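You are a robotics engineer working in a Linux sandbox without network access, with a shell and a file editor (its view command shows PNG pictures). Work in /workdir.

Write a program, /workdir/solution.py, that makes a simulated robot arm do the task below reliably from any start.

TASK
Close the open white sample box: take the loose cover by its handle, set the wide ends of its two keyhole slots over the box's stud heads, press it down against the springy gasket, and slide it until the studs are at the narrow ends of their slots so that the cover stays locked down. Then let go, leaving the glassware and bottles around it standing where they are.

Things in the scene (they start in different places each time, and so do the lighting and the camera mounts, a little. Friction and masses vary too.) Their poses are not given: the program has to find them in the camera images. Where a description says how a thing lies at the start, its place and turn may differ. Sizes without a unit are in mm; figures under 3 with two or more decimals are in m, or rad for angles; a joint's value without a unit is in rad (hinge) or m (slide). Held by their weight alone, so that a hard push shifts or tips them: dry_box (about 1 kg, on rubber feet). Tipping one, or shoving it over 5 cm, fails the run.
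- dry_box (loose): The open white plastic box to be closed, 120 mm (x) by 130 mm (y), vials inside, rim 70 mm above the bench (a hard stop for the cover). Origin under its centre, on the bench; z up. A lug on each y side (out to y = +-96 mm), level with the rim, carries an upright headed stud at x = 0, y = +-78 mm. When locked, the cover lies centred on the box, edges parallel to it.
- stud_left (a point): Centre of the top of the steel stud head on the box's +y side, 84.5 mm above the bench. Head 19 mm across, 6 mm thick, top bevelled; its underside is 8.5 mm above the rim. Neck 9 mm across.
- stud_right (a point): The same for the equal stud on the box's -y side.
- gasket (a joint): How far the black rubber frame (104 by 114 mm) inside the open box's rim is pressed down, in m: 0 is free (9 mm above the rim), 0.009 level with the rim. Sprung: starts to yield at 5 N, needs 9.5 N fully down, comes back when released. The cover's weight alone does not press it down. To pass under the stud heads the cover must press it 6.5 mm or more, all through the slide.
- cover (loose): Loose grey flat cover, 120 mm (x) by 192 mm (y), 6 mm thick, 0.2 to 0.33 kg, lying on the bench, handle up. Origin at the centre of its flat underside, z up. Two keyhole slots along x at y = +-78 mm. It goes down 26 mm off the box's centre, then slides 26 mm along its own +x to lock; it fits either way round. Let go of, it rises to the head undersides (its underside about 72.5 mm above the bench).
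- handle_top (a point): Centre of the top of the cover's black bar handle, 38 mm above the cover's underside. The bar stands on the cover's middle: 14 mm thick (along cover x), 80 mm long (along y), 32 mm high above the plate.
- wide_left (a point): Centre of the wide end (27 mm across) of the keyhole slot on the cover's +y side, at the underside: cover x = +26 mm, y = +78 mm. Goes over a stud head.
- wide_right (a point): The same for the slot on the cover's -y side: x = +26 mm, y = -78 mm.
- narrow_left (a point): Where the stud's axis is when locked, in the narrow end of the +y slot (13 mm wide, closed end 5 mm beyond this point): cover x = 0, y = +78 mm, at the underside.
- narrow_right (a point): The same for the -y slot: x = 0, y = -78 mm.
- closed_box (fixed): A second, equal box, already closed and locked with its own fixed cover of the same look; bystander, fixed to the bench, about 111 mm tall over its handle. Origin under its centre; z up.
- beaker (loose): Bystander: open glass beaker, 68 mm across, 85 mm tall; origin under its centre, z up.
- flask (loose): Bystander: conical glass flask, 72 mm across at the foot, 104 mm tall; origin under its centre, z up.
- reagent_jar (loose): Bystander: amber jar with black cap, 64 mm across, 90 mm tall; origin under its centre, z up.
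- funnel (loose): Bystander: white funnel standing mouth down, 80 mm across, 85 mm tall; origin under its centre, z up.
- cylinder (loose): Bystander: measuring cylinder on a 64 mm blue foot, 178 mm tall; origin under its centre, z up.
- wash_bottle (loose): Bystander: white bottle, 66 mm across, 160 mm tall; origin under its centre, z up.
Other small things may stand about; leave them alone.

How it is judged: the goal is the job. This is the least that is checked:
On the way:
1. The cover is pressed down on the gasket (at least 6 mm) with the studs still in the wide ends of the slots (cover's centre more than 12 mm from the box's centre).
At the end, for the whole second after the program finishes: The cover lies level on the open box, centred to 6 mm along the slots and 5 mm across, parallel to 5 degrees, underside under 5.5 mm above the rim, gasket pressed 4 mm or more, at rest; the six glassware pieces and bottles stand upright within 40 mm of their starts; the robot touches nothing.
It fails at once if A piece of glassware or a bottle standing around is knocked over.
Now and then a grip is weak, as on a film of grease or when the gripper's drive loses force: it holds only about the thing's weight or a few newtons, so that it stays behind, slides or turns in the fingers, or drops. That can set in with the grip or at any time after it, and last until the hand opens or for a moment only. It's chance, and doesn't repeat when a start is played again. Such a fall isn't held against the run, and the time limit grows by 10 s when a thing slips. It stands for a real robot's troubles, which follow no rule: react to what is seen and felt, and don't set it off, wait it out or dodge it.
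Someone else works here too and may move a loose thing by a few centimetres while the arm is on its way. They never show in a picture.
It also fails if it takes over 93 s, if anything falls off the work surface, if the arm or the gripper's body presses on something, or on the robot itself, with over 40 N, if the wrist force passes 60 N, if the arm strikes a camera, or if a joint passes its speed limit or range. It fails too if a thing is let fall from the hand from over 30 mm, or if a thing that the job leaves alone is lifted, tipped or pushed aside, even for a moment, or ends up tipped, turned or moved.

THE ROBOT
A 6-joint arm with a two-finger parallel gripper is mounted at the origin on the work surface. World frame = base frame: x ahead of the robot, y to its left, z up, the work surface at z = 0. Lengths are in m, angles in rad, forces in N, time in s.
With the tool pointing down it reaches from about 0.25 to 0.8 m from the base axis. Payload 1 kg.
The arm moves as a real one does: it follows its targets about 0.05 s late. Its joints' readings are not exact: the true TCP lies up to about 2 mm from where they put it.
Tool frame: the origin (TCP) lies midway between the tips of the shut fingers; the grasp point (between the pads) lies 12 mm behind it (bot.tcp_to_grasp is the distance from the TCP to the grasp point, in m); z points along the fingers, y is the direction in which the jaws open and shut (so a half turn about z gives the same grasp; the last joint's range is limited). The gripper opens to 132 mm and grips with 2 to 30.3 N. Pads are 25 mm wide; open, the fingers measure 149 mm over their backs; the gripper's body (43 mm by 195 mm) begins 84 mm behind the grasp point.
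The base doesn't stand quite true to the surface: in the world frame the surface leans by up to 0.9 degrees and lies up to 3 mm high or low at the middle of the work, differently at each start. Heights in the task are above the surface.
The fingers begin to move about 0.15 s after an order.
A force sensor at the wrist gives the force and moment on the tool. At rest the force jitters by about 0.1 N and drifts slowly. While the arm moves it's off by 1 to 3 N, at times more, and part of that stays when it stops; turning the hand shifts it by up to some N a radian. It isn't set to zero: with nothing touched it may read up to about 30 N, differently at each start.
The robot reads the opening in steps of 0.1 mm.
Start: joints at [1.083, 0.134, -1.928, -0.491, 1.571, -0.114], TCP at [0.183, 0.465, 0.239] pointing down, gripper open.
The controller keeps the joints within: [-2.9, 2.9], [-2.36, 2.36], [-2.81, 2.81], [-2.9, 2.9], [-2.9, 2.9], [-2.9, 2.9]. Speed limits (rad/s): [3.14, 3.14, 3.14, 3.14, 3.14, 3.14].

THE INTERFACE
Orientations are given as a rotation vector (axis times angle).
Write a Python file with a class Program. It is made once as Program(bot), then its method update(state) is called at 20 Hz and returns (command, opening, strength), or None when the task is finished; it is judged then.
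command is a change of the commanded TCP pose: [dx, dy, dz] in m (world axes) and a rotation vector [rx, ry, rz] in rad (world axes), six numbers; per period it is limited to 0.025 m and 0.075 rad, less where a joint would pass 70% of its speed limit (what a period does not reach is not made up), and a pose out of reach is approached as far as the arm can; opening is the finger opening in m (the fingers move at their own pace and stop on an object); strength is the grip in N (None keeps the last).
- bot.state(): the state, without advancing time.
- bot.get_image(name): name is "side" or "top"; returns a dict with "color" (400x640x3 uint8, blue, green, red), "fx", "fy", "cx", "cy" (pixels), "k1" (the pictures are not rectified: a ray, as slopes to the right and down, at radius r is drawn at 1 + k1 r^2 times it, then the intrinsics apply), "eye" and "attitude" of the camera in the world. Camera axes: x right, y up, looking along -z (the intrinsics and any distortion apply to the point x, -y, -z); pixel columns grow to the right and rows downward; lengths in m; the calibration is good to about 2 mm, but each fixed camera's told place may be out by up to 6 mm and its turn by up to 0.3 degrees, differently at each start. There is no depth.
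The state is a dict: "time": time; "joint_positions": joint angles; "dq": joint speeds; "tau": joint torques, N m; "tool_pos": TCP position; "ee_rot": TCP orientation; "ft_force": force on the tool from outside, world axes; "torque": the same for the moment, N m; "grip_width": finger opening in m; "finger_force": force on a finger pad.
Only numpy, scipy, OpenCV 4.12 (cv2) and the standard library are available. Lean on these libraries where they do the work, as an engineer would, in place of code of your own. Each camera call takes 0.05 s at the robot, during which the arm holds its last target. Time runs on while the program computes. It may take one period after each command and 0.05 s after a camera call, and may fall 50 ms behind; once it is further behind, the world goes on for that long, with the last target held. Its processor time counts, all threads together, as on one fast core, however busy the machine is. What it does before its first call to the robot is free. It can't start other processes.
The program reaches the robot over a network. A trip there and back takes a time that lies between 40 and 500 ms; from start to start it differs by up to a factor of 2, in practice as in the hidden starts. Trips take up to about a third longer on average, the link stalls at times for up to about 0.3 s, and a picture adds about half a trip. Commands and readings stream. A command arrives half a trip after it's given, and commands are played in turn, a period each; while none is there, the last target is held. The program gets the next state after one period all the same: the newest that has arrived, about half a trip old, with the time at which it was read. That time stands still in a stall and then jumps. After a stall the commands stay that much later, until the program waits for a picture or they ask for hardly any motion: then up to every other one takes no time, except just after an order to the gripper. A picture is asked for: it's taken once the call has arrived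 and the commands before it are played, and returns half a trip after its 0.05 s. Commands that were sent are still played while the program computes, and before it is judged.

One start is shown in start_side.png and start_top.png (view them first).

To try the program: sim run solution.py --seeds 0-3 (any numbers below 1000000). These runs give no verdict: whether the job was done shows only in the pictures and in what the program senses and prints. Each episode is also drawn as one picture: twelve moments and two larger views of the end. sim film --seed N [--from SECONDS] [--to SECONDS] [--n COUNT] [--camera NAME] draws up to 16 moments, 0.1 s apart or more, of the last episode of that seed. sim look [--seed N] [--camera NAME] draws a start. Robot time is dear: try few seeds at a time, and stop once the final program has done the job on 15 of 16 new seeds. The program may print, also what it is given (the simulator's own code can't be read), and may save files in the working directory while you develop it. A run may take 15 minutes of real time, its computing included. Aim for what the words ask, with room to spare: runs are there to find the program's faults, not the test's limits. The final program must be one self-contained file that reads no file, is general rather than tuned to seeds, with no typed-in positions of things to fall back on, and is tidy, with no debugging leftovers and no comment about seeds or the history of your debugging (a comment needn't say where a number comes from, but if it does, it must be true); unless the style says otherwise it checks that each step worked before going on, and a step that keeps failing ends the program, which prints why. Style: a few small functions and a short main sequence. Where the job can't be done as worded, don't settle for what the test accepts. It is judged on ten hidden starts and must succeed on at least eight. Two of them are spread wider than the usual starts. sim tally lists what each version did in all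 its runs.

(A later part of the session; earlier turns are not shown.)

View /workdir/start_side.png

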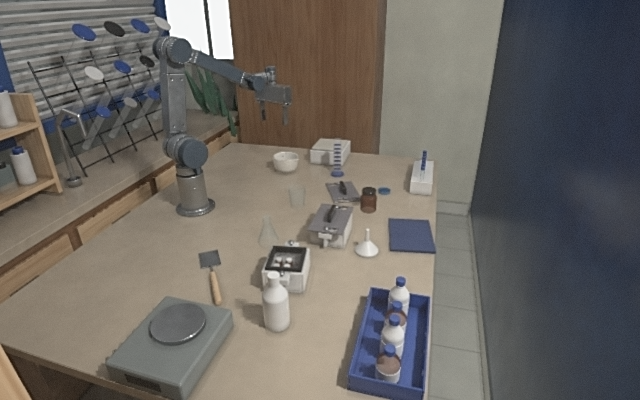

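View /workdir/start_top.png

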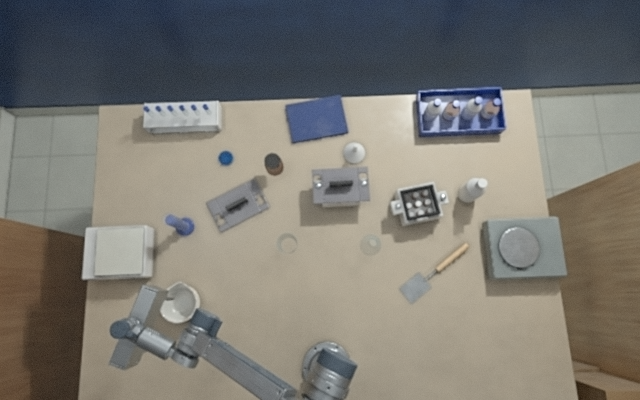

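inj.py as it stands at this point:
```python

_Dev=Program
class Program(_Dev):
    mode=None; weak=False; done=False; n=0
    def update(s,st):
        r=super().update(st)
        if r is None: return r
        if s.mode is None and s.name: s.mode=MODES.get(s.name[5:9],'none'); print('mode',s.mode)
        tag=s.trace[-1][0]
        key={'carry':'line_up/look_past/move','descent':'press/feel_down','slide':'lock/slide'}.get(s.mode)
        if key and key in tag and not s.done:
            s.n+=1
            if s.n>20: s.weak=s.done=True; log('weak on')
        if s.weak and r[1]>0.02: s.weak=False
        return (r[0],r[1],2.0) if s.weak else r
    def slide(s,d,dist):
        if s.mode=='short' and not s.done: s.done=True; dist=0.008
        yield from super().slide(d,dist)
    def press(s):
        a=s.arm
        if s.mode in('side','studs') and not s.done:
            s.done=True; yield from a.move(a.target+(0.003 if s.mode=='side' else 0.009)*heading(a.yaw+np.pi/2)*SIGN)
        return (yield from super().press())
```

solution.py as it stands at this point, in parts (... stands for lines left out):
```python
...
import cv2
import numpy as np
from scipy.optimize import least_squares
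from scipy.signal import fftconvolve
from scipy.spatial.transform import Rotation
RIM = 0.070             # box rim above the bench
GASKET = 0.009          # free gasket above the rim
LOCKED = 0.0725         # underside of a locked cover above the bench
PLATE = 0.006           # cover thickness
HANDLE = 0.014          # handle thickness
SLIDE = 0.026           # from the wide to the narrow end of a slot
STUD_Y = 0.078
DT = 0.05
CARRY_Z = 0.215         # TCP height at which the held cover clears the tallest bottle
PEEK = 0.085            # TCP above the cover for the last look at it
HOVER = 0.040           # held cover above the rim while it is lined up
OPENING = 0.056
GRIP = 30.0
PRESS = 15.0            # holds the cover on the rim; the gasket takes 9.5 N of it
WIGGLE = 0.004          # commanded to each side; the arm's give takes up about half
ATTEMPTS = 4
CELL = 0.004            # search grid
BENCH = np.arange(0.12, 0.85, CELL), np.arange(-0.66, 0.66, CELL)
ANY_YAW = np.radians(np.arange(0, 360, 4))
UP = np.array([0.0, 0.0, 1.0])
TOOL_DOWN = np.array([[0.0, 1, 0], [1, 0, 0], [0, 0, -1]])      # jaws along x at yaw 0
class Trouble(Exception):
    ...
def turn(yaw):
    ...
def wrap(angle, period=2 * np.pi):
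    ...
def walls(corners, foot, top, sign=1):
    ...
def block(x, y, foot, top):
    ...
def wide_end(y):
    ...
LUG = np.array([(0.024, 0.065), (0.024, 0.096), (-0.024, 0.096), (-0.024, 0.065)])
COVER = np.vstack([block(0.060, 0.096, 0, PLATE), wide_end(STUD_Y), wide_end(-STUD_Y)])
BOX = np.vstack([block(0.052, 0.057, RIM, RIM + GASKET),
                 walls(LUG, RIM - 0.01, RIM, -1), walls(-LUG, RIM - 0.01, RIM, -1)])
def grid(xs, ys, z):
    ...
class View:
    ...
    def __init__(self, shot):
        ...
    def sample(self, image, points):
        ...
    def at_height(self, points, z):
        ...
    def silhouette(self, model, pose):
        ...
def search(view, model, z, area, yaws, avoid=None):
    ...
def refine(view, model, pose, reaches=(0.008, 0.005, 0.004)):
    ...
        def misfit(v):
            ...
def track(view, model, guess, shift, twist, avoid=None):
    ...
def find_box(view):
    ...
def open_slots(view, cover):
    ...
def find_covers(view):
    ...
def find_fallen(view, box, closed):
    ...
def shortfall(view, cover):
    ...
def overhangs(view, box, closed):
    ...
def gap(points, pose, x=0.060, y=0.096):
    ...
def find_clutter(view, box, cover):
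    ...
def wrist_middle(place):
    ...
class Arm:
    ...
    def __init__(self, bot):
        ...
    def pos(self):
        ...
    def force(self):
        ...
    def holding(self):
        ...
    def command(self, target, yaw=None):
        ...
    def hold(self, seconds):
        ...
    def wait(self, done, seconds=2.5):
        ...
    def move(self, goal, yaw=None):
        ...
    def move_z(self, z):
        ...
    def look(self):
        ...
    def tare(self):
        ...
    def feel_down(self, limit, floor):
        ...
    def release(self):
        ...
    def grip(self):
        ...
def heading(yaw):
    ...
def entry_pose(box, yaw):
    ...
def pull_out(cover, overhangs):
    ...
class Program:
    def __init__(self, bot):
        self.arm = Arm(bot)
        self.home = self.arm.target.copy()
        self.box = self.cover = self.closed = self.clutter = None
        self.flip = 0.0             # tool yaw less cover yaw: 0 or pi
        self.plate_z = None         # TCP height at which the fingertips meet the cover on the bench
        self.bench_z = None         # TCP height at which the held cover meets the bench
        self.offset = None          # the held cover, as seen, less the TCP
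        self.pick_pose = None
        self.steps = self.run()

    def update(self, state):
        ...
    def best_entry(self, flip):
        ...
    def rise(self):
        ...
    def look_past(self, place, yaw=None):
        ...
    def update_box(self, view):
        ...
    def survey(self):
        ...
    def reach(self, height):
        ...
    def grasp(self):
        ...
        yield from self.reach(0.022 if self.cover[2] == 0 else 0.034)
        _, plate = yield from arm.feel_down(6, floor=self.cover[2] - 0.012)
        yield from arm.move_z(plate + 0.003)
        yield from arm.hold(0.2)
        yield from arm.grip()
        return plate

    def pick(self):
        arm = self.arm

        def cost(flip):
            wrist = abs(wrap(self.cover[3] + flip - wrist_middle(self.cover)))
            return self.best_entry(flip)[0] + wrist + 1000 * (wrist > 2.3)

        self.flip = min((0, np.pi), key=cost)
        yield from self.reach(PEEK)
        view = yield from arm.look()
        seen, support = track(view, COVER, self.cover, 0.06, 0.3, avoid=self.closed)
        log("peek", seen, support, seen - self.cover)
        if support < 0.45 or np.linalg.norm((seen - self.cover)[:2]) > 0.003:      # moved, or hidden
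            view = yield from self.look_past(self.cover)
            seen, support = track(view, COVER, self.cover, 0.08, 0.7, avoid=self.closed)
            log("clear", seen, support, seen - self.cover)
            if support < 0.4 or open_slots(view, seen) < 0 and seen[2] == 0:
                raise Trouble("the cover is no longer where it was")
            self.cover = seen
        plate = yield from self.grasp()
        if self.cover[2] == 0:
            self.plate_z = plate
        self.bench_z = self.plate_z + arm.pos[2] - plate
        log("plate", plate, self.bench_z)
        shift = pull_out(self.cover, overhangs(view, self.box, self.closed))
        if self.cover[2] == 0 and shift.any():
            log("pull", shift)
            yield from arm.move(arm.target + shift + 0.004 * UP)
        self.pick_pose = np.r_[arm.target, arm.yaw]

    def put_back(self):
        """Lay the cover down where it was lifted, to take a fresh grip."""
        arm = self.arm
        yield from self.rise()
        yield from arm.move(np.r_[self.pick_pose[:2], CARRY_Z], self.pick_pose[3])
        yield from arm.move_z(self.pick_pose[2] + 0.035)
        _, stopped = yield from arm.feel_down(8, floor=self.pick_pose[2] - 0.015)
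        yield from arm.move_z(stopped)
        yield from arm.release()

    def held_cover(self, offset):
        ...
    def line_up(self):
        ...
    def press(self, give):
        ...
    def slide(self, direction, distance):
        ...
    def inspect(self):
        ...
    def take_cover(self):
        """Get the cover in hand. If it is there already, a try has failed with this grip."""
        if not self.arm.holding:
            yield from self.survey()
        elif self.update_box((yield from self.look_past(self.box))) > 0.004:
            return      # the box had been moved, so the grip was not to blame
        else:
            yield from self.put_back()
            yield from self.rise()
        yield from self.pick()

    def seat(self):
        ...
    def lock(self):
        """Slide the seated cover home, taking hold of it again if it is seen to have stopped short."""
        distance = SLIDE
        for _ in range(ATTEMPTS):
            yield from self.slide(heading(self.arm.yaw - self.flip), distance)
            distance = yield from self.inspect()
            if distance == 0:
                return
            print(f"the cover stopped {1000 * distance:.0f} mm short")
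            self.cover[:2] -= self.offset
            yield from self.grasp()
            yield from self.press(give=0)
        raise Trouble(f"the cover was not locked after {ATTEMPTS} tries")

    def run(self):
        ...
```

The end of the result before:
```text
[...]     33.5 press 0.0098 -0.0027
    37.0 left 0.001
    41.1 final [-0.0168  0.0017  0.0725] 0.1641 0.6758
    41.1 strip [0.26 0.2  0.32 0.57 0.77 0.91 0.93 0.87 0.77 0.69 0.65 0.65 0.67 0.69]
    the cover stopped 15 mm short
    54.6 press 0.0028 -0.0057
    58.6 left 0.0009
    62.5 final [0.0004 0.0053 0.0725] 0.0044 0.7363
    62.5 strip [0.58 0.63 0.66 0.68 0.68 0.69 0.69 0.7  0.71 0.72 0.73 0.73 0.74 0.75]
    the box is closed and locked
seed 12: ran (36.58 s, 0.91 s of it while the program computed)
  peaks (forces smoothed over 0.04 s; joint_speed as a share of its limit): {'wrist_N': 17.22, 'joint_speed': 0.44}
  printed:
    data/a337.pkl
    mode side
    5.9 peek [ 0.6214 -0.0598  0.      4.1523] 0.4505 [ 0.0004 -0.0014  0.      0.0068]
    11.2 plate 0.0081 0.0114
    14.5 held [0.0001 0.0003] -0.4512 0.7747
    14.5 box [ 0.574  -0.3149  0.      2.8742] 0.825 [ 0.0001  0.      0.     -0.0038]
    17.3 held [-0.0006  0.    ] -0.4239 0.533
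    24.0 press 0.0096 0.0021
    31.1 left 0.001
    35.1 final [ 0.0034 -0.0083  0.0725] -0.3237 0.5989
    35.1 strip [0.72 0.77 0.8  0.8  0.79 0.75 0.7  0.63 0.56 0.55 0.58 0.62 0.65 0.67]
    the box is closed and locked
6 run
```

```bash
cd /workdir; python3 - <<'E'
s=open('src.py').read()
def rep(a,b):
    global s
    assert a in s,a
    s=s.replace(a,b)
rep('''        yield from self.reach(0.022 if self.plate_z is None else 0.036)
''','')
rep('''    def pick(self):
        arm = self.arm
''','''    def approach(self):
        """Bring the open fingers down beside the handle, with a last look on the way."""
        arm = self.arm
''')
a=s.index("        plate = yield from self.grasp()");b=s.index("    def put_back")
s=s[:a]+'''        yield from self.reach(0.022 if self.plate_z is None else 0.036)

    def lift(self):
        arm = self.arm
        plate = yield from self.grasp()
        if self.plate_z is None:
            self.plate_z = plate
        self.bench_z = self.plate_z + arm.pos[2] - plate
        log("plate", plate, self.bench_z)
        shift = pull_out(self.cover, self.overhangs)
        if self.cover[2] == 0 and shift.any():
            log("pull", shift)
            self.cover[:3] += shift
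            yield from arm.move(arm.target + shift + 0.004 * UP)
        self.pick_pose = np.r_[arm.target, arm.yaw]
        yield from self.rise()
        if not arm.holding:
            raise Trouble("the cover stayed behind")

'''+s[b:]
rep('''            self.cover = seen
        yield from self.reach(0.022''','''            self.cover = seen
        self.overhangs = overhangs(view, self.box, self.closed)
        yield from self.reach(0.022''')
rep("self.closed = self.clutter = None","self.closed = self.clutter = self.overhangs = None")
rep('''            yield from self.survey()
        elif''','''            yield from self.survey()
            yield from self.approach()
        elif''')
rep('''            yield from self.put_back()
            yield from self.rise()
        yield from self.pick()''','''            yield from self.put_back()
        yield from self.lift()''')
rep("yield from arm.move_z(stopped + 0.001)\n        yield from arm.release(OPENING)","yield from arm.move_z(stopped + 0.002)\n        yield from arm.release()\n        yield from arm.move_z(stopped + 0.006)\n        arm.opening = OPENING")
rep("self.pick_pose[2] + 0.035","self.pick_pose[2] + 0.028")
rep('''            yield from self.grasp()
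            yield from self.press()''','''            yield from self.reach(0.028)
            yield from self.grasp()
            yield from self.press()''')
open('src.py','w').write(s)
s=open('inj.py').read()
s=s.replace("        return (yield from super().press())","""        if s.mode=='onbox' and not s.done:
            s.done=True; yield from a.move_z(a.target[2]-0.018); yield from a.release(0.04); yield from s.rise(); a.opening=0; yield from a.hold(.6); raise Trouble('injected')
        return (yield from super().press())""")
open('inj.py','w').write(s)
E
(cat src.py dev.py; echo "SIGN=1;MODES={'fa61':'studs','5a9e':'onbox','7473':'side'}"; cat inj.py) > run.py; sim run run.py --seeds 8-10 | grep -v drawn; cat src.py
```

```text
seed 8: ran (83.82 s, 1.53 s of it while the program computed)
  peaks (forces smoothed over 0.04 s; joint_speed as a share of its limit): {'wrist_N': 25.36, 'joint_speed': 0.35}; upsets: ['cover was moved 16 mm at 6.5 s']
  printed:
    data/fa61.pkl
    mode studs
    7.3 peek [ 0.4654 -0.2834  0.      6.1546] 0.5 [ 0.0079  0.0122  0.     -0.0204]
    10.3 clear [ 0.4664 -0.2825  0.      6.1702] 0.7857 [ 0.0089  0.0131  0.     -0.0048]
    18.0 plate 0.0062 0.0101
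    24.1 held [ 0.0013 -0.0037] -0.1942 0.7088
    24.1 box [0.43   0.2612 0.     0.2241] 0.85 [-0.0001 -0.0001  0.     -0.0002]
    26.8 held [ 0.002  -0.0018] -0.2098 0.5275
    34.1 press 0.001 0.0114
    try failed: the cover stopped well above the rim
    37.2 box [0.4303 0.2612 0.     0.2289] 0.8875 [0.0003 0.     0.     0.0048]
    53.0 plate 0.0062 0.0102
    59.0 held [ 0.0008 -0.0019] 0.0566 0.6703
    59.0 box [0.4299 0.2611 0.     0.2221] 0.8562 [-0.0004 -0.0001  0.     -0.0068]
    61.8 held [ 0.0015 -0.0006] -0.0051 0.511
    69.9 press 0.0091 -0.0004
    78.1 left 0.001
    82.3 final [0.0022 0.0012 0.0725] -0.2375 0.6209
    82.3 strip [1.05 1.1  1.08 1.02 0.96 0.93 0.94 0.95 0.98 0.99 1.   1.01 1.03 1.04]
    the box is closed and locked
seed 9: ran (36.39 s, 2.64 s of it while the program computed)
  peaks (forces smoothed over 0.04 s; joint_speed as a share of its limit): {'wrist_N': 13.94, 'joint_speed': 0.44}; upsets: ['cover was moved 22 mm at 5.7 s']
  printed:
    data/5a9e.pkl
    mode onbox
    6.6 peek [ 0.6741 -0.0754  0.      1.3263] 0.2308 [ 0.0292 -0.0254  0.     -0.3032]
    9.6 clear [ 0.6257 -0.06    0.      1.63  ] 0.8022 [-0.0192 -0.01    0.      0.0006]
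    17.0 plate 0.0042 0.0076
    20.5 held [0.0052 0.0055] -0.4248 0.5549
    20.5 box [ 0.577  -0.2695  0.      0.2191] 0.7688 [-0.      0.0001  0.     -0.0028]
    23.4 held [0.0046 0.0067] -0.3567 0.4451
    try failed: injected
    31.4 fallen [ 0.561  -0.2735  0.079   3.351 ] 0.5882 [0.5019 0.5882]
    try failed: the cover is not seen lying flat anywhere
    33.0 fallen [ 0.561  -0.2735  0.079   3.351 ] 0.5952 [0.5201 0.5952]
    try failed: the cover is not seen lying flat anywhere
    34.5 fallen [ 0.561  -0.2735  0.079   3.351 ] 0.5926 [0.5015 0.5926]
    try failed: the cover is not seen lying flat anywhere
    stopping: the cover was not on the box after 4 tries
seed 10: ran (47.96 s, 1.55 s of it while the program computed)
  peaks (forces smoothed over 0.04 s; joint_speed as a share of its limit): {'wrist_N': 20.78, 'joint_speed': 0.46}
  printed:
    data/7473.pkl
    mode side
    7.0 peek [ 0.5697 -0.1123  0.      4.6251] 0.3407 [-0.0038 -0.0055  0.     -0.1002]
    10.1 clear [ 0.5735 -0.1071  0.      4.716 ] 0.7912 [-0.0001 -0.0003  0.     -0.0093]
    18.2 plate 0.0063 0.0098
    22.5 held [-0.0008 -0.0023] -0.5628 0.7143
    22.5 box [ 0.6206 -0.3037  0.      2.8557] 0.8125 [-0.0005  0.0002  0.     -0.004 ]
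    25.6 held [-0.0022 -0.0033] -0.5371 0.5824
    34.8 press 0.0096 -0.0019
    41.9 left 0.001
    46.4 final [0.0029 0.002  0.0725] -0.2207 0.6978
    46.4 strip [0.9  0.94 0.96 0.98 0.96 0.92 0.86 0.81 0.78 0.77 0.79 0.83 0.85 0.85]
    the box is closed and locked
3 run
"""Close the open sample box with its keyhole cover.

The top camera finds the box and the cover by their edges. Its calibration error cancels because
the held cover is lined up with the box as both appear in that camera. Heights are found by touch.
Poses are (x, y, z, yaw). Steps are generators that yield one command per period.
"""
import cv2
import numpy as np
from scipy.optimize import least_squares
from scipy.signal import fftconvolve
from scipy.spatial.transform import Rotation

RIM = 0.070             # box rim above the bench
GASKET = 0.009          # free gasket above the rim
LOCKED = 0.0725         # underside of a locked cover above the bench
PLATE = 0.006           # cover thickness
HANDLE = 0.014          # handle thickness
SLIDE = 0.026           # from the wide to the narrow end of a slot
STUD_Y = 0.078

DT = 0.05
CARRY_Z = 0.215         # TCP height at which the held cover clears the tallest bottle
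PEEK = 0.085            # TCP above the cover for the last look at it
HOVER = 0.040           # held cover above the rim while it is lined up
OPENING = 0.056
GRIP = 30.0
PRESS = 15.0            # holds the cover on the rim; the gasket takes 9.5 N of it
WIGGLE = 0.005          # commanded to each side; the arm's give takes up most of it
WRIST = 2.75            # usable turn of the last joint to each side
ATTEMPTS = 4

CELL = 0.004            # search grid
BENCH = np.arange(0.12, 0.85, CELL), np.arange(-0.66, 0.66, CELL)
ANY_YAW = np.radians(np.arange(0, 360, 4))
UP = np.array([0.0, 0.0, 1.0])
TOOL_DOWN = np.array([[0.0, 1, 0], [1, 0, 0], [0, 0, -1]])      # jaws along x at yaw 0


class Trouble(Exception):
    """A step did not work."""


def turn(yaw):
    return Rotation.from_rotvec(yaw * UP).as_matrix()


def wrap(angle, period=2 * np.pi):
    return (angle + period / 2) % period - period / 2


# ---------------------------------------------------------------- edge models
# A row is one edge point: x, y, outward normal x, y, z of the wall's foot and top,
# and +1 if the part is darker than its surroundings or -1 if it is brighter.

def walls(corners, foot, top, sign=1):
    rows = []
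    for a, b in zip(np.array(corners), np.array(corners[1:])):
        length = np.linalg.norm(b - a)
        along = (b - a) / length
        for t in np.linspace(CELL, length - CELL, int(length / CELL)):
            rows.append([*(a + t * along), along[1], -along[0], foot, top, sign])
    return np.array(rows)


def block(x, y, foot, top):
    return walls([(x, -y), (x, y), (-x, y), (-x, -y), (x, -y)], foot, top)


def wide_end(y):
    angles = np.radians(np.arange(-135, 136, 22.5))
    return np.array([[SLIDE + 0.0135 * c, y + 0.0135 * s, -c, -s, 0, PLATE, 1]
                     for c, s in zip(np.cos(angles), np.sin(angles))])


LUG = np.array([(0.024, 0.065), (0.024, 0.096), (-0.024, 0.096), (-0.024, 0.065)])
COVER = np.vstack([block(0.060, 0.096, 0, PLATE), wide_end(STUD_Y), wide_end(-STUD_Y)])
BOX = np.vstack([block(0.052, 0.057, RIM, RIM + GASKET),
                 walls(LUG, RIM - 0.01, RIM, -1), walls(-LUG, RIM - 0.01, RIM, -1)])


# ---------------------------------------------------------------- vision

def grid(xs, ys, z):
    x, y = np.meshgrid(xs, ys, indexing="ij")
    return np.dstack([x, y, np.full_like(x, z)])


class View:
    """One camera picture, sampled at world points."""

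    def __init__(self, shot):
        self.shot = shot
        self.eye = np.asarray(shot["eye"])
        self.axes = Rotation.from_rotvec(shot["attitude"]).as_matrix()
        blue, _, red = cv2.split(shot["color"].astype(np.float32))
        self.tone = red / np.median(self.sample(red, grid(*BENCH, 0)[::5, ::5]))
        self.warmth = np.log((red + 10) / (blue + 10))      # unchanged by shadows

    def sample(self, image, points):
        shot, p = self.shot, (points - self.eye) @ self.axes
        x, y = p[..., 0] / -p[..., 2], p[..., 1] / p[..., 2]
        k = 1 + shot["k1"] * (x * x + y * y)
        u, v = shot["cx"] + shot["fx"] * k * x, shot["cy"] + shot["fy"] * k * y
        return cv2.remap(image, u.astype(np.float32), v.astype(np.float32), cv2.INTER_CUBIC,
                         borderMode=cv2.BORDER_REPLICATE)

    def at_height(self, points, z):
        """Where the rays through the points meet height z."""
        rays = points - self.eye
        return self.eye + rays * ((z - self.eye[2]) / rays[..., 2])[..., None]

    def silhouette(self, model, pose):
        rot = turn(pose[3])[:, :2]
        points, normals = model[:, :2] @ rot.T + pose[:3], model[:, 2:4] @ rot.T
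        facing = np.sum((self.eye - points) * normals, axis=1) > 0
        points[:, 2] += np.where(facing, model[:, 4], model[:, 5])
        return points, normals


def search(view, model, z, area, yaws, avoid=None):
    """The pose whose edge directions agree best with the picture, and that agreement (up to 1)."""
    image = view.tone + 2 * view.warmth if model is COVER else view.tone
    points = grid(*area, z + model[0, 5])
    half = int(0.116 / CELL)
    padded = [axis[0] + CELL * np.arange(-half, len(axis) + half) for axis in area]
    flat = view.sample(image, grid(*padded, z + model[0, 5]))
    dx, dy = np.gradient(cv2.GaussianBlur(flat, (0, 0), 0.8))
    slope = (dx + 1j * dy) / (np.hypot(dx, dy) + 0.02)
    kernels = np.zeros((len(yaws), 2 * half + 1, 2 * half + 1), np.complex64)
    for kernel, yaw in zip(kernels, yaws):
        cells = half - np.rint(model[:, :2] @ turn(yaw)[:2, :2].T / CELL).astype(int)
        normals = (model[:, 2] + 1j * model[:, 3]) * np.exp(1j * yaw) * model[:, 6]
        np.add.at(kernel, tuple(cells.T), normals.conj() / len(model))
    scores = fftconvolve(slope[None], kernels, "valid", axes=(1, 2)).real
    if avoid is not None:
        seen_at = view.at_height(avoid[:3], points[0, 0, 2])
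        scores[:, np.linalg.norm(points - seen_at, axis=2) < 0.05] = 0
    k, i, j = np.unravel_index(scores.argmax(), scores.shape)
    return np.array([*points[i, j, :2], z, yaws[k]]), scores[k, i, j]


def refine(view, model, pose, reaches=(0.008, 0.005, 0.004)):
    """Sub-pixel edge fit. Returns the pose and the share of edge points that support it."""
    z, values = pose[2], np.array([pose[0], pose[1], pose[3], 0.0])     # last: edge shift by blur
    for reach in reaches:
        points, normals = view.silhouette(model, np.r_[values[:2], z, values[2]])
        offsets = np.arange(-reach, reach + 1e-6, 0.00025)
        rays, step = points[:, None] + offsets[:, None] * normals[:, None], 0.002 * normals[:, None]
        rise = (view.sample(view.tone, rays + step) - view.sample(view.tone, rays - step)) * model[:, 6:]
        best, strength = rise.argmax(1), rise.max(1)
        found = (best > 0) & (best < len(offsets) - 1) & (strength > 0.03)
        edges = points + offsets[best, None] * normals
        weight = found * np.clip(strength / 0.10, 0, 1)

        def misfit(v):
            p, n = view.silhouette(model, np.r_[v[:2], z, v[2]])
            return np.sum((view.at_height(edges, p[:, 2]) - p) * n, axis=1) - v[3] * model[:, 6]

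        values = least_squares(lambda v: 1000 * np.r_[weight * misfit(v), v[3]], values,
                               loss="soft_l1" if reach > 0.006 else "cauchy", f_scale=0.8,
                               x_scale=[0.001, 0.001, 0.01, 0.001], max_nfev=15).x
    return np.r_[values[:2], z, values[2]], np.mean(found & (np.abs(misfit(values)) < 0.0018))


def track(view, model, guess, shift, twist, avoid=None):
    """Look for a thing within a shift and a twist of a guess. Returns its pose and support."""
    span = CELL * np.arange(-round(shift / CELL), round(shift / CELL) + 1)
    yaws = guess[3] + 0.06 * np.arange(-round(twist / 0.06), round(twist / 0.06) + 1)
    pose, _ = search(view, model, guess[2], (guess[0] + span, guess[1] + span), yaws, avoid)
    return refine(view, model, pose)


def find_box(view):
    pose, score = search(view, BOX, 0, BENCH, ANY_YAW[:45])
    if score < 0.55:
        raise Trouble("the open box is not in sight")
    return refine(view, BOX, pose)[0]


def open_slots(view, cover):
    """How much bench shows through the slots. Studs fill those of the closed box."""
    along = np.linspace(0, SLIDE, 6)
    slot, plate = (view.sample(view.warmth, grid(xs, [-STUD_Y, STUD_Y], PLATE / 2) @ turn(cover[3]).T
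                               + cover[:3]).mean() for xs in (along, -0.018 - along))
    return slot - plate


def find_covers(view):
    """The loose cover and the look-alike on the closed box, both as if they lay on the bench."""
    first = search(view, COVER, 0, BENCH, ANY_YAW)
    second = search(view, COVER, 0, BENCH, ANY_YAW, avoid=first[0])
    fits = [(refine(view, COVER, pose)[0], score) for pose, score in (first, second)]
    fits.sort(key=lambda fit: -fit[1] - 2 * open_slots(view, fit[0]))
    return fits[0][0], fits[1][0]


def find_fallen(view, box, closed):
    """The cover after it has left the hand: on the bench, or on top of the open box."""
    span = CELL * np.arange(-15, 16)
    fits = [search(view, COVER, 0, BENCH, ANY_YAW, avoid=closed),
            search(view, COVER, RIM + GASKET, (box[0] + span, box[1] + span), ANY_YAW)]
    if gap(view.at_height(fits[0][0][:3], RIM), box, y=0.065) == 0:
        del fits[0]
    cover, score = max(fits, key=lambda fit: fit[1])
    log("fallen", cover, score, [f[1] for f in fits])
    if score < 0.6:
        raise Trouble("the cover is not seen lying flat anywhere")
    return refine(view, COVER, cover)[0]


def shortfall(view, cover):
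    """How far a cover on the box still has to slide, going by the black gasket that shows ahead of it."""
    xs = np.arange(0.062, 0.090, 0.001)
    strip = grid(xs, np.linspace(-0.040, 0.040, 21), 0) @ turn(cover[3]).T + cover[:3]
    tone = np.median(view.sample(view.tone, strip), axis=1)
    log("strip", tone[::2].round(2))
    return xs[np.gradient(tone).argmax()] - 0.052 if tone.min() < 0.38 and tone.max() > 0.6 else 0.0


def overhangs(view, box, closed):
    """Points on the outlines of the open box and of the closed box's cover."""
    lid = np.r_[view.at_height(closed[:3], LOCKED), closed[3]]
    return np.vstack([view.silhouette(BOX, box)[0], view.silhouette(COVER, lid)[0]])


def gap(points, pose, x=0.060, y=0.096):
    """Distance of points from the rectangle of half sizes x, y at a pose."""
    local = np.abs((points - pose[:3]) @ turn(pose[3]))[..., :2]
    return np.linalg.norm(np.maximum(local - (x, y), 0), axis=-1)


def find_clutter(view, box, cover):
    """Points at rim height where something other than the bench, the box or the cover shows."""
    points = grid(*BENCH, RIM)
    warmth = view.sample(cv2.GaussianBlur(view.warmth, (0, 0), 1), points)
    bench = np.median(warmth[gap(points, box) < 0.15])
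    floor = view.at_height(points, 0)
    own = np.min([gap(points, box, y=0.065), gap(floor, box, y=0.065), gap(points, box, x=0.024),
                  gap(floor, box, x=0.024), gap(floor, cover)], axis=0) < 0.010
    return points[(np.abs(warmth - bench) > 0.06) & ~own]


# ---------------------------------------------------------------- arm

def wrist_middle(place):
    """The yaw that puts the last joint in the middle of its range when the TCP is at a place."""
    return np.arctan2(place[1], place[0]) - 0.11 - np.pi / 2


class Arm:
    """Streams commands and keeps count of the commanded pose, which runs ahead of the readings."""

    def __init__(self, bot):
        self.bot, self.state = bot, bot.state()
        self.target = self.pos.copy()
        self.rot = Rotation.from_rotvec(self.state["ee_rot"])
        jaws = self.rot.as_matrix()[:, 1]
        self.yaw = np.arctan2(jaws[1], jaws[0])
        self.opening = OPENING
        self.zero = np.zeros(3)

    @property
    def pos(self):
        return np.asarray(self.state["tool_pos"])
< truncated lines 324-362 >
...h), radius * np.sin(azimuth), z]), angle)

    def move_z(self, z):
        yield from self.move(np.r_[self.target[:2], z])

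    def look(self):
        yield from self.hold(0.2)
        view = View(self.bot.get_image("top"))
        self.state = self.bot.state()
        if np.linalg.norm(self.pos - self.target) > 0.004:      # a command was cut short
            log("resync", self.pos - self.target)
            self.target = self.pos.copy()
        return view

    def tare(self):
        """Wait until the arm has caught up, then take the free force reading as zero."""
        yield from self.wait(lambda: np.linalg.norm(self.pos - self.target) < 0.0025)
        readings = []
        for _ in range(6):
            yield self.command(self.target)
            readings.append(self.state["ft_force"])
        self.zero = np.mean(readings[2:], axis=0)

    def feel_down(self, limit, floor):
        """Descend to a force limit. Returns the heights of the first touch and of the stop."""
        yield from self.tare()
        touched = self.pos[2]
        while self.force[2] < limit:
            if self.pos[2] < floor or self.target[2] < self.pos[2] - 0.02:
                raise Trouble("felt nothing on the way down")
            if self.force[2] < 3.5:
                touched = self.pos[2]
            # The readings are late, so a bounded lead over them is what bounds the force.
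            step = np.clip(self.target[2] - self.pos[2] + 0.0045, 0.0015 * DT, 0.009 * DT)
            yield self.command(self.target - step * UP)
        return touched, self.pos[2]

    def release(self, opening=HANDLE + 0.008):
        """Open only a little by default: fingertips that rest on the plate would drag it along."""
        self.opening = opening
        yield from self.hold(0.2)
        yield from self.wait(lambda: self.state["grip_width"] > self.opening - 0.001)

    def grip(self):
        self.opening = 0.0
        yield from self.wait(lambda: self.state["grip_width"] < HANDLE + 0.001)
        yield from self.hold(0.3)
        if not self.holding:
            raise Trouble("the fingers did not close on the handle")


# ---------------------------------------------------------------- the job

def heading(yaw):
    return turn(yaw)[:, 0]


def entry_pose(box, yaw):
    """Where a cover of this yaw has its wide ends over the studs."""
    return np.r_[box[:3] - SLIDE * heading(yaw), yaw]


def pull_out(cover, overhangs):
    """A shift along the bench that takes the cover clear of everything that overhangs it."""
    pose = cover.copy()
    for _ in range(25):
        near = overhangs[gap(overhangs, pose) < 0.012]
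        if len(near) == 0:
            break
        away = pose[:2] - near[:, :2].mean(axis=0)
        pose[:2] += 0.002 * away / np.linalg.norm(away)
    return pose[:3] - cover[:3]


class Program:
    def __init__(self, bot):
        self.arm = Arm(bot)
        self.home = self.arm.target.copy()
        self.box = self.cover = self.closed = self.clutter = self.overhangs = None
        self.flip = 0.0             # tool yaw less cover yaw: 0 or pi
        self.plate_z = None         # TCP height at which the fingertips meet the cover on the bench
        self.bench_z = None         # TCP height at which the held cover meets the bench
        self.offset = None          # the held cover, as seen, less the TCP
        self.pick_pose = None
        self.steps = self.run()

    def update(self, state):
        self.arm.state = state
        return next(self.steps, None)

    def best_entry(self, flip):
        """The cost and pose of the clearer, reachable one of the two ways onto the box."""
        options = []
        for yaw in (self.box[3], self.box[3] + np.pi):
            pose = entry_pose(self.box, yaw)
            wrist = abs(wrap(yaw + flip - wrist_middle(pose)))
            crowding = np.exp(-gap(self.clutter, pose) / 0.008).sum()
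            options.append((crowding + wrist + 10 * (wrist > 2.1) + 1000 * (wrist > WRIST - 0.1), pose))
        return min(options, key=lambda option: option[0])

    def rise(self):
        if self.arm.target[2] < CARRY_Z - 0.001:
            yield from self.arm.move_z(CARRY_Z)

    def look_past(self, place, yaw=None):
        """Take a picture from where the arm does not hide a place."""
        arm = self.arm
        yield from self.rise()
        radius = np.clip(np.hypot(*place[:2]), 0.42, 0.55)
        azimuth = np.arctan2(place[1], place[0])
        side = 1 if np.arctan2(arm.target[1], arm.target[0]) > azimuth else -1
        if abs(azimuth) > 0.35:
            side = -np.sign(azimuth)
        goal = radius * heading(azimuth + side * 0.27 / radius) + CARRY_Z * UP
        if yaw is None:
            wrist = arm.yaw - wrist_middle(arm.target)
        else:
            wrist = wrap(yaw - wrist_middle(place)) + wrist_middle(place) - wrist_middle(goal)
        yield from arm.move(goal, wrist_middle(goal) + np.clip(wrist, -WRIST, WRIST))
        return (yield from arm.look())

    def update_box(self, view):
        """Find the box again. Returns how far it has moved."""
        before = self.box
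        seen, support = track(view, BOX, before, 0.08, 0.6)
        log("box", seen, support, seen - before)
        self.box = seen if support > 0.45 else find_box(view)
        return np.linalg.norm((self.box - before)[:2]) + STUD_Y * abs(wrap(self.box[3] - before[3], np.pi))

    def survey(self):
        """Find everything, with the arm out of the way."""
        arm = self.arm
        if self.closed is None:
            view = yield from arm.look()
            self.box = find_box(view)
            self.cover, self.closed = find_covers(view)
            self.clutter = find_clutter(view, self.box, self.cover)
            return
        yield from arm.release(OPENING)
        yield from self.rise()
        yield from arm.move(self.home, wrist_middle(self.home))
        view = yield from arm.look()
        self.cover = find_fallen(view, self.box, self.closed)

    def reach(self, height):
        """Go over the cover and down to a height above it."""
        arm, yaw = self.arm, self.cover[3] + self.flip
        arm.opening = OPENING
        if arm.target[2] > CARRY_Z - 0.001:
            yield from arm.move(np.r_[self.cover[:2], CARRY_Z], yaw)
        yield from arm.move(self.cover[:3] + height * UP, yaw)

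    def grasp(self):
        """Feel for the plate and grip the handle just above it. Returns the plate's TCP height."""
        arm = self.arm
        _, plate = yield from arm.feel_down(6, floor=self.cover[2] - 0.014)
        yield from arm.move_z(plate + 0.003)
        yield from arm.hold(0.2)
        yield from arm.grip()
        return plate

    def approach(self):
        """Bring the open fingers down beside the handle, with a last look on the way."""
        arm = self.arm

        def cost(flip):
            wrist = abs(wrap(self.cover[3] + flip - wrist_middle(self.cover)))
            return self.best_entry(flip)[0] + wrist + 1000 * (wrist > WRIST - 0.25)

        self.flip = min((0, np.pi), key=cost)
        yield from self.reach(PEEK)
        view = yield from arm.look()
        seen, support = track(view, COVER, self.cover, 0.06, 0.3, avoid=self.closed)
        log("peek", seen, support, seen - self.cover)
        if support < 0.45 or np.linalg.norm((seen - self.cover)[:2]) > 0.003:      # moved, or hidden
            view = yield from self.look_past(self.cover)
            seen, support = track(view, COVER, self.cover, 0.08, 0.7, avoid=self.closed)
            log("clear", seen, support, seen - self.cover)
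            if support < 0.4:
                raise Trouble("the cover is no longer where it was")
            self.cover = seen
        self.overhangs = overhangs(view, self.box, self.closed)
        yield from self.reach(0.022 if self.plate_z is None else 0.036)

    def lift(self):
        arm = self.arm
        plate = yield from self.grasp()
        if self.plate_z is None:
            self.plate_z = plate
        self.bench_z = self.plate_z + arm.pos[2] - plate
        log("plate", plate, self.bench_z)
        shift = pull_out(self.cover, self.overhangs)
        if self.cover[2] == 0 and shift.any():
            log("pull", shift)
            self.cover[:3] += shift
            yield from arm.move(arm.target + shift + 0.004 * UP)
        self.pick_pose = np.r_[arm.target, arm.yaw]
        yield from self.rise()
        if not arm.holding:
            raise Trouble("the cover stayed behind")

    def put_back(self):
        """Lay the cover down where it was lifted, to take a fresh grip."""
        arm = self.arm
        yield from self.rise()
        yield from arm.move(np.r_[self.pick_pose[:2], CARRY_Z], self.pick_pose[3])
        yield from arm.move_z(self.pick_pose[2] + 0.028)
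        _, stopped = yield from arm.feel_down(8, floor=self.pick_pose[2] - 0.015)
        yield from arm.move_z(stopped + 0.002)
        yield from arm.release()
        yield from arm.move_z(stopped + 0.006)
        arm.opening = OPENING

    def held_cover(self, offset):
        """Where the held cover should appear, given its offset from the TCP."""
        arm = self.arm
        if not arm.holding:
            raise Trouble("the cover slipped out of the fingers")
        return np.r_[arm.pos[:2] + offset, arm.pos[2] - self.bench_z, arm.yaw - self.flip]

    def line_up(self):
        """Bring the wide ends over the studs."""
        arm = self.arm
        yaw = self.best_entry(self.flip)[1][3]
        view = yield from self.look_past(self.box, yaw + self.flip)
        guess = self.held_cover(0)
        seen, support = track(view, COVER, guess, 0.044, 0)
        log("held", seen[:2] - arm.pos[:2], np.degrees(seen[3] - guess[3]), support)
        if support < 0.3 or abs(seen[3] - guess[3]) > 0.04:
            raise Trouble("the cover sits askew in the fingers")
        offset = seen[:2] - arm.pos[:2]
        self.update_box(view)
        entry = entry_pose(self.box, yaw + wrap(self.box[3] - yaw, np.pi))
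        yield from arm.move(np.r_[entry[:2] - offset, CARRY_Z], entry[3] + self.flip)
        yield from arm.move_z(self.bench_z + RIM + HOVER)
        view = yield from arm.look()
        seen, support = refine(view, COVER, self.held_cover(offset), (0.005, 0.004))
        log("held", seen[:2] - arm.pos[:2], np.degrees(seen[3] - arm.yaw + self.flip), support)
        if support > 0.4:
            offset = seen[:2] - arm.pos[:2]
        yield from arm.move(arm.target + np.r_[entry[:2] - offset - arm.pos[:2], 0])
        self.offset = offset

    def press(self):
        """Press the cover onto the rim. Returns how far it gave way after the first touch."""
        arm = self.arm
        expected = self.bench_z + RIM
        touched, stopped = yield from arm.feel_down(13, floor=expected - 0.020)
        log("press", touched - stopped, stopped - expected)
        yield from arm.move_z(stopped - 0.002)
        if stopped > expected + 0.011:
            raise Trouble("the cover stopped well above the rim")
        return touched - stopped

    def slide(self, direction, distance):
        """Slide to the end of the slots while pressing down, then let go.

        A sideways wiggle at the slots' mouths keeps the studs from catching there and dragging the box.
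        """
        arm = self.arm
        across = np.cross(UP, direction)
        end = arm.target + (distance + 0.002) * direction
        phase = 0.0
        for _ in range(round(12 / DT)):
            if not arm.holding:
                print("the grip has given way; gripping again")
                yield from arm.move(arm.target - ((arm.target - arm.pos) @ direction) * direction)
                yield from arm.release(0.045)
                yield from arm.grip()
            left = (end - arm.pos) @ direction
            if left < 0.001 or -arm.force @ direction > 30:
                break
            wiggle = 0.0
            if phase > 0 or 0.013 < left < 0.027:
                wiggle = WIGGLE * (np.sin(2 * np.pi * (phase + 1) / 16) - np.sin(2 * np.pi * phase / 16))
                phase = (phase + 1) % 16
            speed = (np.clip(0.9 * left, 0.002, 0.005) * direction
                     + 0.00015 * np.clip(arm.force[2] - PRESS, -8, 4) * UP)
            yield arm.command(arm.target + speed * DT + wiggle * across)
        log("left", left)
        yield from arm.move(arm.pos + 0.003 * UP)
        yield from arm.hold(0.2)
        yield from arm.release()

    def inspect(self):
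        """Find the cover on the box. Returns how far it is from locked."""
        yaw = self.arm.yaw - self.flip
        guess = np.r_[self.arm.pos[:2] + self.offset, LOCKED, yaw]
        view = yield from self.look_past(self.box)
        self.cover, support = track(view, COVER, guess, 0.032, 0.2)
        log("final", (self.cover[:3] - self.box[:3]) @ turn(yaw), np.degrees(self.cover[3] - yaw), support)
        if support < 0.3:
            raise Trouble("the cover was let go on the box, but is not seen there")
        return shortfall(view, self.cover)

    def take_cover(self):
        """Get the cover in hand. If it is there already, a try has failed with this grip."""
        if not self.arm.holding:
            yield from self.survey()
            yield from self.approach()
        elif self.update_box((yield from self.look_past(self.box))) > 0.004:
            return      # the box had been moved, so the grip was not to blame
        else:
            yield from self.put_back()
        yield from self.lift()

    def seat(self):
        """Get the cover over the studs and down on the rim."""
        for _ in range(ATTEMPTS):
            try:
                yield from self.take_cover()
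                yield from self.line_up()
                if (yield from self.press()) < 0.005:
                    raise Trouble("the cover rests on the studs, not on the gasket")
                return
            except Trouble as why:
                print(f"try failed: {why}")
        raise Trouble(f"the cover was not on the box after {ATTEMPTS} tries")

    def lock(self):
        """Slide the seated cover home, taking hold of it again if it is seen to have stopped short."""
        distance = SLIDE
        for _ in range(ATTEMPTS):
            yield from self.slide(heading(self.arm.yaw - self.flip), distance)
            distance = yield from self.inspect()
            if distance == 0:
                return
            print(f"the cover stopped {1000 * distance:.0f} mm short")
            self.cover[:2] -= self.offset
            yield from self.reach(0.028)
            yield from self.grasp()
            yield from self.press()
        raise Trouble(f"the cover was not locked after {ATTEMPTS} tries")

    def run(self):
        try:
            yield from self.seat()
            yield from self.lock()
            print("the box is closed and locked")
        except Trouble as why:
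            print(f"stopping: {why}")
```

```bash
cd /workdir; python3 - <<'E'
s=open('src.py').read()
a=s.index("def find_fallen");b=s.index("def shortfall")
s=s[:a]+'''def find_fallen(view, box, closed, yaw):
    """The cover after it has left the hand: on the bench, or on the open box at about the given yaw."""
    cover, score = search(view, COVER, 0, BENCH, ANY_YAW, avoid=closed)
    log("fallen", cover, score)
    if score > 0.66 and gap(view.at_height(cover[:3], RIM), box, y=0.065) > 0:
        return refine(view, COVER, cover)[0]
    cover, support = track(view, COVER, np.r_[box[:2], RIM + GASKET, yaw], 0.06, 0.6)
    log("on box", cover, support)
    if support < 0.4 or track(view, BOX, box, 0.008, 0.06)[1] > 0.6:
        raise Trouble("the cover is not seen lying flat anywhere")
    return cover


'''+s[b:]
s=s.replace('''        yield from arm.release(OPENING)
        yield from self.rise()
        yield from arm.move(self.home''','''        yaw = arm.yaw - self.flip
        yield from arm.release(OPENING)
        yield from self.rise()
        yield from arm.move(self.home''').replace("find_fallen(view, self.box, self.closed)","find_fallen(view, self.box, self.closed, yaw)")
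open('src.py','w').write(s)
import src,pickle,cv2,numpy as np
src.log=print
from src import *
tr,sh=pickle.load(open('data/5a9e.pkl','rb'))
v0=View(sh[0][0]);b=find_box(v0);k=find_covers(v0)[1];T=[]
for i in (-1,-2,-3):
    v=View(sh[i][0]);print(track(v,BOX,b,.008,.06)[1]);c=find_fallen(v,b,k,.219)
    im=v.sample(sh[i][0]['color'],grid(np.arange(-.13,.13,.0005),np.arange(-.15,.15,.0005),.006)@turn(c[3]).T+c[:3])
    for r in COVER: cv2.circle(im,(int(r[1]*2000+300),int(r[0]*2000+260)),1,(0,0,255))
    T.append(im)
cv2.imwrite('z.png',np.hstack(T))
E
```

View /workdir/z.png

```text
0.275
fallen [ 0.848      -0.004       0.          0.13962634] 0.5014881
on box [ 0.56628064 -0.27408119  0.079       0.21946299] 0.3956043956043956
Traceback (most recent call last):
  File "<stdin>", line 30, in <module>
  File "/workdir/src.py", line 206, in find_fallen
    raise Trouble("the cover is not seen lying flat anywhere")
src.Trouble: the cover is not seen lying flat anywhere
```

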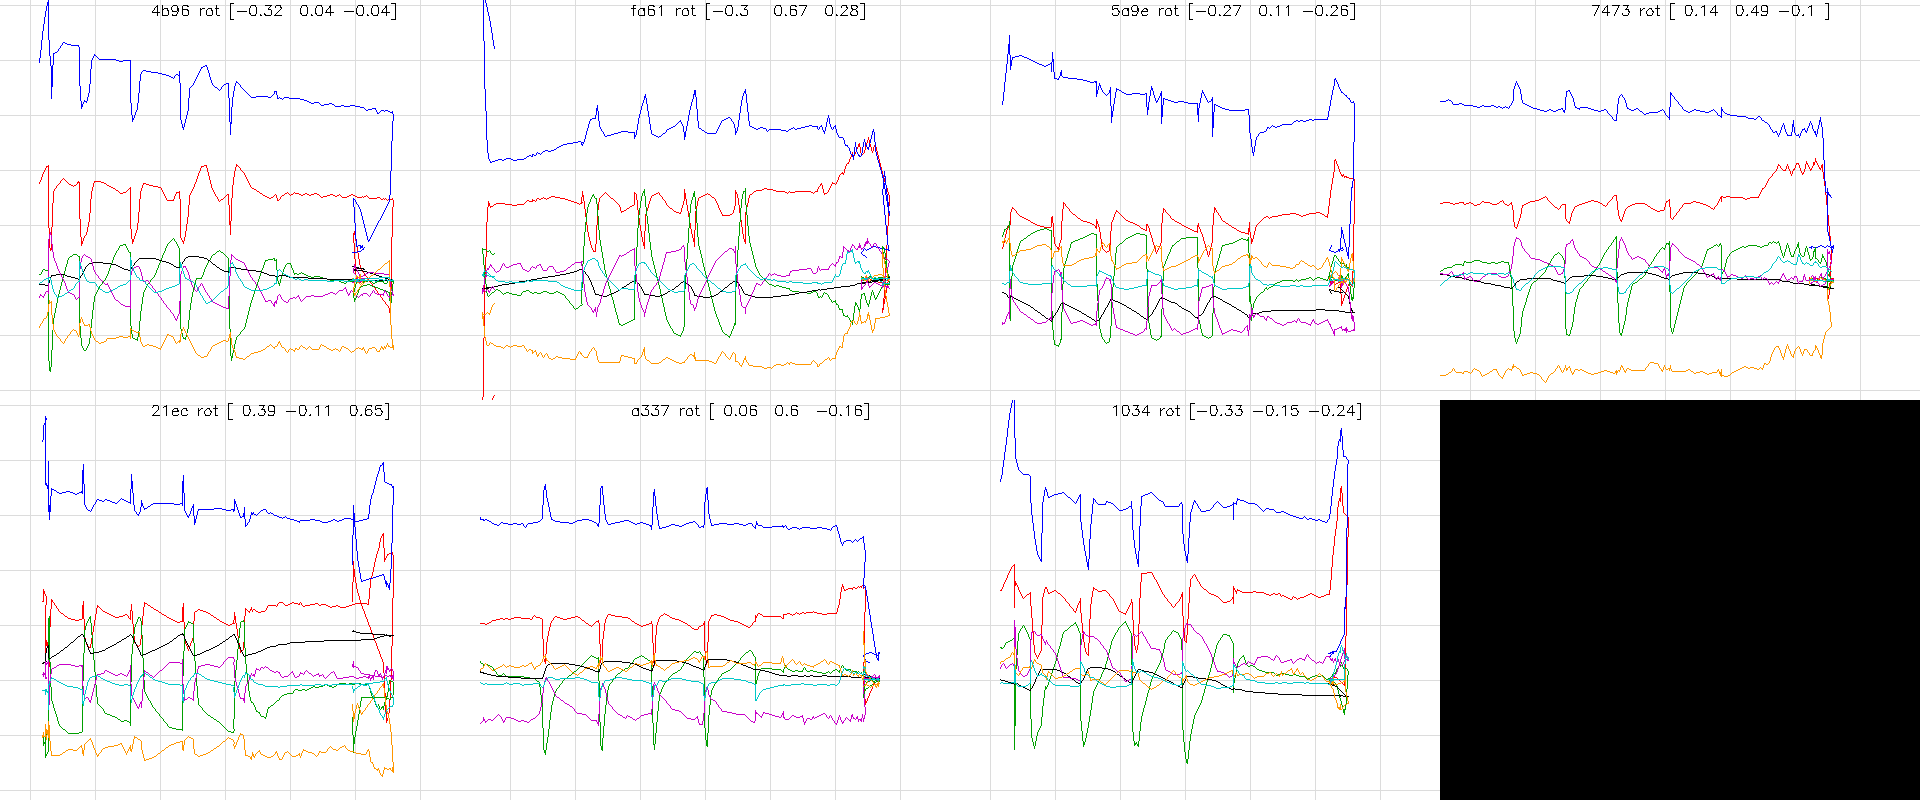

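```bash
cd /workdir; python3 - <<'E'
s=open('src.py').read()
def rep(a,b):
    global s
    assert a in s,a
    s=s.replace(a,b)
rep("BOX = np.vstack","COVER_ON_BOX = COVER[COVER[:, 0] < 0.059]       # the gasket's edge would be taken for the leading one\nBOX = np.vstack")
rep("view.tone + 2 * view.warmth if model is COVER else view.tone","view.tone if model is BOX else view.tone + 2 * view.warmth")
rep("track(view, COVER, np.r_[box[:2], RIM + GASKET, yaw]","track(view, COVER_ON_BOX, np.r_[box[:2], RIM + GASKET, yaw]")
rep("track(view, COVER, guess, 0.032, 0.2)","track(view, COVER_ON_BOX, guess, 0.032, 0.2)")
rep("track(view, COVER, self.cover,","track(view, model, self.cover,")
rep("        self.flip = min((0, np.pi), key=cost)\n","        self.flip = min((0, np.pi), key=cost)\n        model = COVER if self.cover[2] == 0 else COVER_ON_BOX\n")
rep("xs = np.arange(0.062, 0.090, 0.001)","xs = np.arange(0.040, 0.090, 0.001)")
rep('''    return xs[np.gradient(tone).argmax()] - 0.052 if tone.min() < 0.38 and tone.max() > 0.6 else 0.0
''','''    if tone.min() > min(0.38, 0.65 * tone[0]):
        return 0.0
    return np.clip(xs[np.gradient(tone).argmax()] - 0.052, 0.006, SLIDE)
''')
rep("0.022 if self.plate_z is None else 0.036","0.022 if self.plate_z is None else 0.040")
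open('src.py','w').write(s)
import src,pickle,cv2,numpy as np,glob
src.log=lambda *a:None
from src import *
tr,sh=pickle.load(open('data/5a9e.pkl','rb'))
v0=View(sh[0][0]);b=find_box(v0);k=find_covers(v0)[1]
for i in (-1,-2,-3):
    v=View(sh[i][0]);c=find_fallen(v,b,k,.219);print((c[:3]-b[:3])@turn(c[3]),track(v,COVER_ON_BOX,c,.08,.7)[1],shortfall(v,c))
for f in sorted(glob.glob('data/????.pkl')):
    tr,sh=pickle.load(open(f,'rb'))
    if not any('slide' in x[0] for x in tr): continue
    b=find_box(View(sh[0][0])); i=[j for j,x in enumerate(tr) if 'slide' in x[0]]
    d=tr[i[len(i)//3]][1]-tr[i[0]][1]; yaw=min((b[3],b[3]+np.pi),key=lambda y:-d@heading(y))
    for im,st in sh:
        if st['time']>tr[i[0]][4]['time']:
            v=View(im);c,q=track(v,COVER_ON_BOX,np.r_[b[:2],LOCKED,yaw],.032,.2)
            t=np.median(v.sample(v.tone,grid(np.arange(.04,.09,.001),np.linspace(-.04,.04,21),0)@turn(c[3]).T+c[:3]),1)
            print(f,((c[:3]-b[:3])@turn(c[3])*1000).round(1)[:2],'%.2f'%q,shortfall(v,c),t[0].round(2),t.min().round(2))
E
```

```text
[-0.02394583 -0.00209254  0.079     ] 0.582089552238806 0.02300000000000004
[-0.02437482 -0.00267171  0.079     ] 0.6268656716417911 0.024000000000000042
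[-0.02396162 -0.00256327  0.079     ] 0.5597014925373134 0.02300000000000004
data/1034.pkl [ 2.1 -0.9] 0.81 0.0 0.56 0.55
data/21ec.pkl [-17.3   1.6] 0.83 0.016000000000000035 0.56 0.2
data/21ec.pkl [-0.1  5.1] 0.83 0.0 0.56 0.54
data/231e.pkl [-0.5 -1. ] 0.49 0.0 0.76 0.76
data/25e0.pkl [-3.6 -0.8] 0.72 0.0 0.75 0.7
data/35f4.pkl [3.  0.4] 0.66 0.0 0.79 0.62
data/46f0.pkl [-4.6 -0.9] 0.65 0.0 0.67 0.66
data/4b96.pkl [ 4.7 -3.9] 0.70 0.0 0.68 0.5
data/7473.pkl [4.1 2.1] 0.66 0.0 0.62 0.61
data/a337.pkl [ 1.3 -6.3] 0.61 0.0 0.76 0.55
data/ad46.pkl [-2.4  0.4] 0.68 0.0 0.73 0.71
data/b1dd.pkl [-2.9 -1.9] 0.57 0.0 0.86 0.85
data/e0ce.pkl [-2.5  2.6] 0.78 0.0 0.48 0.47
data/e89d.pkl [0.  0.1] 0.81 0.0 0.64 0.62
data/fa61.pkl [2.4 1.5] 0.54 0.0 0.76 0.74
```

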